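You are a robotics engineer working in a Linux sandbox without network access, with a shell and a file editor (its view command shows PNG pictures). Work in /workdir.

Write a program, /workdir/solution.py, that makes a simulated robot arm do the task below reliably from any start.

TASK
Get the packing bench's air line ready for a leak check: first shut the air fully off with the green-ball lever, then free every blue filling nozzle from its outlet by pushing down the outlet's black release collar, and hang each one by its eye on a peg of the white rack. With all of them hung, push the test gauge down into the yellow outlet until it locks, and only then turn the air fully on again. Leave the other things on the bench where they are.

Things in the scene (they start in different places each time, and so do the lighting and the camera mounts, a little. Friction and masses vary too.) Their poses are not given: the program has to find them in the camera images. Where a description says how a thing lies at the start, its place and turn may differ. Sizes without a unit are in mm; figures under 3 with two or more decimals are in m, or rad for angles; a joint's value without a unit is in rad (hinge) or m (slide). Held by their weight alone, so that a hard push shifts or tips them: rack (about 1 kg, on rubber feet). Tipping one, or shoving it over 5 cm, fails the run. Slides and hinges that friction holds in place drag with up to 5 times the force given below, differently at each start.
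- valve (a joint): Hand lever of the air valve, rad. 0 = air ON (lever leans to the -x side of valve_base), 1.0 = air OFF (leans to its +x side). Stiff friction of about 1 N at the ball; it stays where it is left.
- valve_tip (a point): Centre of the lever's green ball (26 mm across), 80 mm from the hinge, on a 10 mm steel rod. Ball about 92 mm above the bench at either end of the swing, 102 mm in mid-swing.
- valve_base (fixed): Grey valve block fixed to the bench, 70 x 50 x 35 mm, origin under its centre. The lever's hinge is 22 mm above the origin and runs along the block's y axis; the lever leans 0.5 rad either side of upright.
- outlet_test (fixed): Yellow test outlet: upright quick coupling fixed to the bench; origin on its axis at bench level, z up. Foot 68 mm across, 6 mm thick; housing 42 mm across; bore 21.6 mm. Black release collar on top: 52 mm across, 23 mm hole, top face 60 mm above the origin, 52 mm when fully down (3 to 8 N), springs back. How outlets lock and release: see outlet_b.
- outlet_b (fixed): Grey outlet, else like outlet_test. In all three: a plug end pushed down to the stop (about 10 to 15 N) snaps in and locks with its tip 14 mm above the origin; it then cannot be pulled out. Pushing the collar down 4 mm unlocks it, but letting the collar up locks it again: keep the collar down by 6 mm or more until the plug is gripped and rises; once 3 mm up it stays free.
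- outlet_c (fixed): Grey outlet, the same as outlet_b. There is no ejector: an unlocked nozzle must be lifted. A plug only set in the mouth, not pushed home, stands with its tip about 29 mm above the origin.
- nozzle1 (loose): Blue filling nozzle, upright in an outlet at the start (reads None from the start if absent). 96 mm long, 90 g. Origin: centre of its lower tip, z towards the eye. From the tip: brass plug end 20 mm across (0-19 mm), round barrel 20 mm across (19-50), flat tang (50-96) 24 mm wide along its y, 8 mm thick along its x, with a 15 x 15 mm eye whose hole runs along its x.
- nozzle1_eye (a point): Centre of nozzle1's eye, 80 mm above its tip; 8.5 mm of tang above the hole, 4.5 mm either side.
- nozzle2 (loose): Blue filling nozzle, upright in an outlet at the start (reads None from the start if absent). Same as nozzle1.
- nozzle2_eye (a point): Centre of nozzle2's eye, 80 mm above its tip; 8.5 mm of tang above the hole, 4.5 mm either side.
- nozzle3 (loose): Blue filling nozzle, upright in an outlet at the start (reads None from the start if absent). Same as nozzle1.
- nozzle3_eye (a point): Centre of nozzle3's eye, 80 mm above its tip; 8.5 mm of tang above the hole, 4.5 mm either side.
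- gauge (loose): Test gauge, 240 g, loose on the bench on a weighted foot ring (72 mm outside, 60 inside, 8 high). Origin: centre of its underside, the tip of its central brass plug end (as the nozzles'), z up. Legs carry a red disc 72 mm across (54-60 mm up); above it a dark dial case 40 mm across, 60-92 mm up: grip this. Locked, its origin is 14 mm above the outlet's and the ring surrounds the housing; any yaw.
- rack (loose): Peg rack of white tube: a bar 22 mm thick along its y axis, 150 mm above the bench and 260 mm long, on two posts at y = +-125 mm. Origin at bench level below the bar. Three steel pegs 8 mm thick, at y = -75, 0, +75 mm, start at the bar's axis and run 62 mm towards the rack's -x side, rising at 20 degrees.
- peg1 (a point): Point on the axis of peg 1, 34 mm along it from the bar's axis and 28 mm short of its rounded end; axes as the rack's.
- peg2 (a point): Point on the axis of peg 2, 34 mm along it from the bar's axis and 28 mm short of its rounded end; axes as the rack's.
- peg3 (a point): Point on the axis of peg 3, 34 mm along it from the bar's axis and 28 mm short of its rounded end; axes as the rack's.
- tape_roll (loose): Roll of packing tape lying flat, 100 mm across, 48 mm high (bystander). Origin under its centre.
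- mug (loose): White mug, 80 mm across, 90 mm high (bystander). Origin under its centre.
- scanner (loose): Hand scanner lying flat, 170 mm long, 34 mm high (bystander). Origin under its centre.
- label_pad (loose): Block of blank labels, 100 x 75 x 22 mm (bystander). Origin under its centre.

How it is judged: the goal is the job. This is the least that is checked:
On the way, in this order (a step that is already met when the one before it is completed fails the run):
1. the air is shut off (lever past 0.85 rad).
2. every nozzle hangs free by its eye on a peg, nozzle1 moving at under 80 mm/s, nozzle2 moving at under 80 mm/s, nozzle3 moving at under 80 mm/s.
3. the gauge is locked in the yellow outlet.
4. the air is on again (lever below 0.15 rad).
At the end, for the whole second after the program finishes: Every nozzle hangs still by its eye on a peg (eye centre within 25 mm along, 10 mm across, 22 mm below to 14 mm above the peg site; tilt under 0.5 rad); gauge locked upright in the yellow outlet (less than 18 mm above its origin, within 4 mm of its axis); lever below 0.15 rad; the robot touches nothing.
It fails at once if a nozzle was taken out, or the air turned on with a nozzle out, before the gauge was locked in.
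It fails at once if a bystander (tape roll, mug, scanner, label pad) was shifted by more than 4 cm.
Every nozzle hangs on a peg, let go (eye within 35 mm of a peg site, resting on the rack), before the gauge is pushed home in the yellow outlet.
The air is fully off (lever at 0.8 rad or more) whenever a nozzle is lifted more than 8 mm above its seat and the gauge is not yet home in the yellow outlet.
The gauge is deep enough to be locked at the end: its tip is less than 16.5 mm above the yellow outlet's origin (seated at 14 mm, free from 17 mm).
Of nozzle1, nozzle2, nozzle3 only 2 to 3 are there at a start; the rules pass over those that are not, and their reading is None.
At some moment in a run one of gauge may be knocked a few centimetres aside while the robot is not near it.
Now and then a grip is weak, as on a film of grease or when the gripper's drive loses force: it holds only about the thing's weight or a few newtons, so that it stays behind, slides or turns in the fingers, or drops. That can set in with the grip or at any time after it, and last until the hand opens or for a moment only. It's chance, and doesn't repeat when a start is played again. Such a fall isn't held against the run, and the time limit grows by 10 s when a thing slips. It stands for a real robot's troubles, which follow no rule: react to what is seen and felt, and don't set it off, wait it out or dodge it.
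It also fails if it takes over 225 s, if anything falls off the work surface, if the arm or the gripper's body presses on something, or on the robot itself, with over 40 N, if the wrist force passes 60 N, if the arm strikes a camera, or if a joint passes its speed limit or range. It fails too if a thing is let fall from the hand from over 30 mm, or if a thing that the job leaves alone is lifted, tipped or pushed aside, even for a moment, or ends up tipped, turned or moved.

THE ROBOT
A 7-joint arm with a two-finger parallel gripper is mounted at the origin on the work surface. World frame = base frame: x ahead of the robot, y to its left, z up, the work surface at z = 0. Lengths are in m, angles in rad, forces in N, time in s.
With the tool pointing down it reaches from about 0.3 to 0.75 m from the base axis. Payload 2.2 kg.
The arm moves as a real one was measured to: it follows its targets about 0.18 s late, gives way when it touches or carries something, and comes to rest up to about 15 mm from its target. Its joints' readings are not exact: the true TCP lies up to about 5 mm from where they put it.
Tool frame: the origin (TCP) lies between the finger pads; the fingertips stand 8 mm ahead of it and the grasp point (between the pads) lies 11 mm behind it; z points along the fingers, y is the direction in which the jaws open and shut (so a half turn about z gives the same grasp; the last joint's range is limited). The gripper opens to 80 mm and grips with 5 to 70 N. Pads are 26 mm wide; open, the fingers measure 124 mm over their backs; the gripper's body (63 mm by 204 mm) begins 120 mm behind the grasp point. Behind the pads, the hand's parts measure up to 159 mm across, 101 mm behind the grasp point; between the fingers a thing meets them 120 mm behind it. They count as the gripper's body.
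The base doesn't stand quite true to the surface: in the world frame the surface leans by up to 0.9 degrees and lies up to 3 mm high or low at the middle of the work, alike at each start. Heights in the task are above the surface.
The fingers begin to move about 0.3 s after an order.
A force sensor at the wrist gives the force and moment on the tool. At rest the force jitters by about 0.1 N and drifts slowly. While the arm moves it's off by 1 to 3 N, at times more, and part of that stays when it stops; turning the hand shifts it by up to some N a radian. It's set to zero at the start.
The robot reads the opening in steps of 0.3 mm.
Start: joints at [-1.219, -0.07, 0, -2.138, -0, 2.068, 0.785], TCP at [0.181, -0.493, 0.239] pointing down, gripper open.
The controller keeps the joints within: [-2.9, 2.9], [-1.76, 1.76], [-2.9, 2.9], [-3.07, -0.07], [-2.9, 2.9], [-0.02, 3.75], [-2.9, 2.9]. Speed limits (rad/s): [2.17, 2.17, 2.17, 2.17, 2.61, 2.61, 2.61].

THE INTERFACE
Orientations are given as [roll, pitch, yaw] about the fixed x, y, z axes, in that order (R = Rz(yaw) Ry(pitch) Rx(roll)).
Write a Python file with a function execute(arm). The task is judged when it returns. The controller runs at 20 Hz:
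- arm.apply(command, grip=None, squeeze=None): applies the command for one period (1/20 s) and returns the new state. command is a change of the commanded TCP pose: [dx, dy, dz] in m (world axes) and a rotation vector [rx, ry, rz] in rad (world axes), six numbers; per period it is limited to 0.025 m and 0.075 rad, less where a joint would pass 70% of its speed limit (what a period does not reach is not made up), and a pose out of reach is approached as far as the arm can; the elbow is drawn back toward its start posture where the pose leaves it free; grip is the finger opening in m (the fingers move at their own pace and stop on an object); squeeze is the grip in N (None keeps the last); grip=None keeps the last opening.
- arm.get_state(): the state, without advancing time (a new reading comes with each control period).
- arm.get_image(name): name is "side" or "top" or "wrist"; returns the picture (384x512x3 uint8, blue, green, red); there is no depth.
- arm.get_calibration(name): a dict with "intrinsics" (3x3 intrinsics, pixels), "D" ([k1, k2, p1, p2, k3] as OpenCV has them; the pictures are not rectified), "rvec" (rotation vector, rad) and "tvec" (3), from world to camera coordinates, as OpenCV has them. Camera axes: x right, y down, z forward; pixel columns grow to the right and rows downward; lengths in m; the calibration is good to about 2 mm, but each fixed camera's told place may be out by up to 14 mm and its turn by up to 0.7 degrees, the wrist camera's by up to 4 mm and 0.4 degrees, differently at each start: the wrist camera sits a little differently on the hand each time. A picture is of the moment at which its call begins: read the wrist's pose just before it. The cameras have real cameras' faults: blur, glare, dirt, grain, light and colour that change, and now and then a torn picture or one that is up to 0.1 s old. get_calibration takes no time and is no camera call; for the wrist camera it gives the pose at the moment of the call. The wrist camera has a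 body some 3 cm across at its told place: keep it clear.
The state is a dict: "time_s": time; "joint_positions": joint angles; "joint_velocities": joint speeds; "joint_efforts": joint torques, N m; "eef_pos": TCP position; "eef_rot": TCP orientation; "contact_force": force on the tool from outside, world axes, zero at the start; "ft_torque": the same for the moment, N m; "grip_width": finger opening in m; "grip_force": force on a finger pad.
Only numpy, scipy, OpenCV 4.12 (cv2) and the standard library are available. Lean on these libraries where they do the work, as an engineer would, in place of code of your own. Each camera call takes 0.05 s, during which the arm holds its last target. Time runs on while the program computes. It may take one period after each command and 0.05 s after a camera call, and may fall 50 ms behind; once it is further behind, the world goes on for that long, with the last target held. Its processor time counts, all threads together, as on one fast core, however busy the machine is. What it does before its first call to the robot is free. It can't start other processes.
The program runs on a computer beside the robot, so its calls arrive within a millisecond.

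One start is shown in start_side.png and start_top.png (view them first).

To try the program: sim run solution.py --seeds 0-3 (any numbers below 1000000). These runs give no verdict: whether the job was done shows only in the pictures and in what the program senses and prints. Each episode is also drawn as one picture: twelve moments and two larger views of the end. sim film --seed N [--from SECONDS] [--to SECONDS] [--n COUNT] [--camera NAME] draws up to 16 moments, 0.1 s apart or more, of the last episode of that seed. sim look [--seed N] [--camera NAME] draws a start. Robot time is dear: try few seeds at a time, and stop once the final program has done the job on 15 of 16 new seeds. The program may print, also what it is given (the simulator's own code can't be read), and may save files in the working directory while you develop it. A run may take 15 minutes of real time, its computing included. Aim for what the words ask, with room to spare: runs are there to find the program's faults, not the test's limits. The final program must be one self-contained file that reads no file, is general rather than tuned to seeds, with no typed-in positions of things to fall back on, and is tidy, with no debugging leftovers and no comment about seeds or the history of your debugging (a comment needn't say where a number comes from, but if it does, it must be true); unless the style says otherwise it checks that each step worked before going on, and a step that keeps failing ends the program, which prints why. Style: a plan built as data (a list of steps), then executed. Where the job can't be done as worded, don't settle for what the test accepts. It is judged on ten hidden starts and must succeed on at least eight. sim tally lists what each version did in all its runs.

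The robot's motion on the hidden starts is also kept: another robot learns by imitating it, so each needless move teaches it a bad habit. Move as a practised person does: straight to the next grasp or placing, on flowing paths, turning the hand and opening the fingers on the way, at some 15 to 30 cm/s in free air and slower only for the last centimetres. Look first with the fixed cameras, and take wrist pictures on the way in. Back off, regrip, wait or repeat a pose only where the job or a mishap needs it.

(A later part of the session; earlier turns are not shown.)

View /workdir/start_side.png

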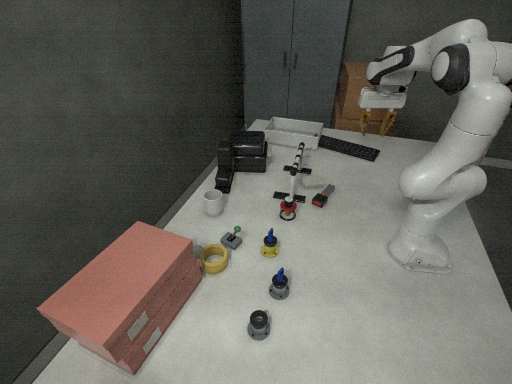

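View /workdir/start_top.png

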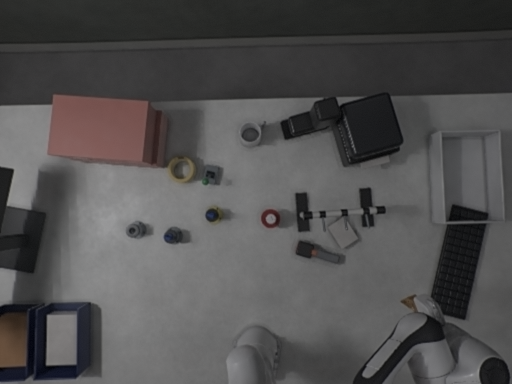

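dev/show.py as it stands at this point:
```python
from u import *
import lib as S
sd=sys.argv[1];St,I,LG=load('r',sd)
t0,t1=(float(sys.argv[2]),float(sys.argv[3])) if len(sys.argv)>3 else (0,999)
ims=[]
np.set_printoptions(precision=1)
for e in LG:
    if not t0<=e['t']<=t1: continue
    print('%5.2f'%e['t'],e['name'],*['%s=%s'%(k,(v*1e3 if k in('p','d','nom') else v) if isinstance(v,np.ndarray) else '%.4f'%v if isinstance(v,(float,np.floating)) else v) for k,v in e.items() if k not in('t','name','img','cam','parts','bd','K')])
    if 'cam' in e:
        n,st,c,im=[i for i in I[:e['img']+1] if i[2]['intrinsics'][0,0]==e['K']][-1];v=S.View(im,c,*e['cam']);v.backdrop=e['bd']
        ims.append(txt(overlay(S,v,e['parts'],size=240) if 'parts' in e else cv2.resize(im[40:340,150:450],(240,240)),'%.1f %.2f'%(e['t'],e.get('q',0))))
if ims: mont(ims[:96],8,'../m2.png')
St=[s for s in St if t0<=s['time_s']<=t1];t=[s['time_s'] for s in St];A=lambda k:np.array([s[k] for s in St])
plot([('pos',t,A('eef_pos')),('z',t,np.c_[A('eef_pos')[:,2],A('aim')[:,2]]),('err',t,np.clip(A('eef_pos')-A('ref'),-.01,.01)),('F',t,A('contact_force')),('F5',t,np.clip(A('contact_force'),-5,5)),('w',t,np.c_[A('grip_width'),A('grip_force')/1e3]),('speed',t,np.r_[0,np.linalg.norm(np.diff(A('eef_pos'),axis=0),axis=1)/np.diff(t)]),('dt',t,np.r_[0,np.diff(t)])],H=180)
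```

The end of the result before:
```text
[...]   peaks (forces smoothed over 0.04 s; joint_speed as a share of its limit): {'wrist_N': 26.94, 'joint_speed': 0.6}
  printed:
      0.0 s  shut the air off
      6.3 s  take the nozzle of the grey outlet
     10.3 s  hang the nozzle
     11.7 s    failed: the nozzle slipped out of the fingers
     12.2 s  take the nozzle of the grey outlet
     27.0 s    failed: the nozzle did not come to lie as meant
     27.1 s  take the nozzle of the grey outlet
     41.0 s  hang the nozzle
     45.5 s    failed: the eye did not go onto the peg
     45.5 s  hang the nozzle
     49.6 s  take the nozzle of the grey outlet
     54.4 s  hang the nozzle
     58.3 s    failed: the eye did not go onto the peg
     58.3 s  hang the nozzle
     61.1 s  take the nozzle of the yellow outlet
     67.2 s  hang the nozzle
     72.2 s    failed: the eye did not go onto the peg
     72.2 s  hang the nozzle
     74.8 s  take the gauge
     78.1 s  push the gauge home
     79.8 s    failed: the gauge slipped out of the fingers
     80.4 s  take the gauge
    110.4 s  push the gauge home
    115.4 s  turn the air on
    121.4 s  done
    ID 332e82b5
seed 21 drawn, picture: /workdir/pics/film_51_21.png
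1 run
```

```bash
cd /workdir/dev; python3 show.py 21 41 75 | grep -v "held" | awk 'NR%2'| cut -c1-150; python3 show.py 21 55 62 | grep held; cd ..; sim film --seed 21 --from 80 --to 112 --n 16 --camera side
```

View /workdir/m.png

View /workdir/m2.png

View /workdir/pics/film_51_21.png

```text
41.08 roll p=[  45.2   -0.4  -22.7  922.8  -72.  -673.3] q=0.7853
42.67 rack p=[ 493.5 -260.7   -2.2   44.9] q=0.7903 seen=True speed=0.0852
43.08 rack p=[ 493.2 -259.3   -4.1   44.7] q=0.8329 seen=True speed=0.0893
43.48 rack p=[ 492.8 -258.1   -5.9   44.7] q=0.7320 seen=True speed=0.0879
43.88 rack p=[ 492.7 -258.    -6.6   44.5] q=0.7417 seen=True speed=0.0101
44.27 rack p=[ 492.6 -257.8   -6.9   44.2] q=0.7202 seen=True speed=0.0096
44.67 rack p=[ 492.5 -257.7   -7.1   44.1] q=0.7315 seen=True speed=0.0120
45.62 rack p=[ 499.6 -257.3   -7.2   24.7] q=0.6815 seen=True speed=0.1365
46.02 rack p=[ 499.6 -257.8   -6.3   23.1] q=0.7320 seen=True speed=0.0946
46.42 rack p=[ 498.4 -256.7   -7.7   23.8] q=0.6679 seen=True speed=0.0305
46.83 rack p=[ 498.3 -256.8   -7.9   23.6] q=0.6649 seen=True speed=0.0043
47.23 rack p=[ 498.1 -256.7   -8.2   24. ] q=0.6385 seen=True speed=0.0106
47.62 rack p=[ 498.2 -256.8   -8.6   21.7] q=0.6338 seen=True speed=0.0147
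49.67 hung blue=0.6121
51.52 grey outlet p=[454.9 201.6  -6.2 -63.8] q=0.6284 seen=True speed=0.2813
51.92 grey outlet p=[454.5 203.3  -4.9 -99.6] q=0.7796 seen=True speed=0.1005
53.12 pressed z=0.0520 f=[-3.  -1.8 15.6]
56.58 rack p=[ 497.4 -262.8  -17.1   21.6] q=0.4371 seen=False speed=0.1950
56.98 rack p=[ 498.  -266.4   -5.6   20.5] q=0.7424 seen=True speed=0.0991
57.38 rack p=[ 497.4 -266.2   -5.6   20.9] q=0.8184 seen=True speed=0.0040
57.77 rack p=[ 497.6 -266.3   -5.6   21. ] q=0.7975 seen=True speed=0.0400
58.58 rack p=[ 497.9 -265.7   -5.7   18.2] q=0.7614 seen=True speed=0.0428
58.98 rack p=[ 497.9 -265.1   -5.7   19.5] q=0.7952 seen=True speed=0.0447
59.38 rack p=[ 498.  -265.3   -5.7   19.4] q=0.7764 seen=True speed=0.0389
63.73 yellow outlet p=[ 477.8  441.6   -5.4 2443.5] q=0.6469 seen=True speed=0.2622
64.22 yellow outlet p=[ 481.   439.7   -9.  2424.5] q=0.7748 seen=True speed=0.1816
64.62 yellow outlet p=[ 481.2  440.9   -6.4 2444.2] q=0.7155 seen=True speed=0.0227
65.03 yellow outlet p=[ 480.4  441.8   -4.7 2421.4] q=0.7037 seen=True speed=0.1040
70.22 rack p=[ 498.6 -265.6   -6.3   25.5] q=0.4093 seen=False speed=0.2807
70.72 rack p=[ 495.8 -265.6   -6.1   21.6] q=0.7087 seen=True speed=0.1057
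71.12 rack p=[ 496.4 -265.7   -6.2   19.6] q=0.8337 seen=True speed=0.0431
71.53 rack p=[ 496.5 -265.7   -6.2   19.5] q=0.8046 seen=True speed=0.0299
72.28 rack p=[ 496.6 -265.5   -6.5   18.7] q=0.8133 seen=True speed=0.0647
72.67 rack p=[ 496.9 -265.3   -6.1   18.6] q=0.7514 seen=True speed=0.0565
73.08 rack p=[ 496.8 -265.2   -6.3   18.6] q=0.7893 seen=True speed=0.0477
74.88 hung blue=0.4148
55.98 held p=[ -2.1   0.  -31.7  -6.1  21.3  24.7] q=0.8842 nom=[  0.9   0.  -34.    0.    0.    0. ]
56.27 held p=[ -2.2   0.1 -31.5  -6.3  20.7  27.5] q=0.8947 nom=[  0.9   0.  -34.    0.    0.    0. ]
56.58 held p=[ -2.    0.  -31.7  -6.   21.1  26.9] q=0.8820 nom=[  0.9   0.  -34.    0.    0.    0. ]
56.77 held p=[ -2.    0.  -31.7  -6.2  19.6  27.9] q=0.8714 nom=[  0.9   0.  -34.    0.    0.    0. ]
56.98 held p=[ -2.    0.  -31.8  -6.   20.1  27.2] q=0.8601 nom=[  0.9   0.  -34.    0.    0.    0. ]
57.17 held p=[ -2.2   0.1 -31.4  -6.1  21.1  28.5] q=0.8717 nom=[  0.9   0.  -34.    0.    0.    0. ]
57.38 held p=[ -2.   -0.1 -31.9  -4.1  18.5  28.8] q=0.8420 nom=[  0.9   0.  -34.    0.    0.    0. ]
57.58 held p=[ -2.   -0.1 -31.8  -3.9  19.4  27.6] q=0.8522 nom=[  0.9   0.  -34.    0.    0.    0. ]
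57.77 held p=[ -1.9  -0.  -31.9  -5.   19.4  26.7] q=0.7993 nom=[  0.9   0.  -34.    0.    0.    0. ]
58.38 held p=[ -2.   -0.2 -31.8  -4.   18.7  28.9] q=0.8962 nom=[  0.9   0.  -34.    0.    0.    0. ]
58.58 held p=[ -1.9  -0.1 -32.   -5.1  18.2  27.4] q=0.8746 nom=[  0.9   0.  -34.    0.    0.    0. ]
58.77 held p=[ -2.   -0.1 -31.8  -5.1  18.6  29. ] q=0.8918 nom=[  0.9   0.  -34.    0.    0.    0. ]
58.98 held p=[ -1.9  -0.3 -32.   -2.9  16.8  29.9] q=0.8807 nom=[  0.9   0.  -34.    0.    0.    0. ]
59.17 held p=[ -1.9  -0.1 -31.9  -4.9  18.6  28.4] q=0.8868 nom=[  0.9   0.  -34.    0.    0.    0. ]
59.38 held p=[ -1.8  -0.2 -32.2  -3.6  17.6  25.2] q=0.8335 nom=[  0.9   0.  -34.    0.    0.    0. ]
60.27 held p=[ -1.   -0.5 -33.6  -1.1  32.9  16.7] q=0.4909 nom=[  0.9   0.  -34.    0.    0.    0. ]
picture: /workdir/pics/part_5_21.png
```

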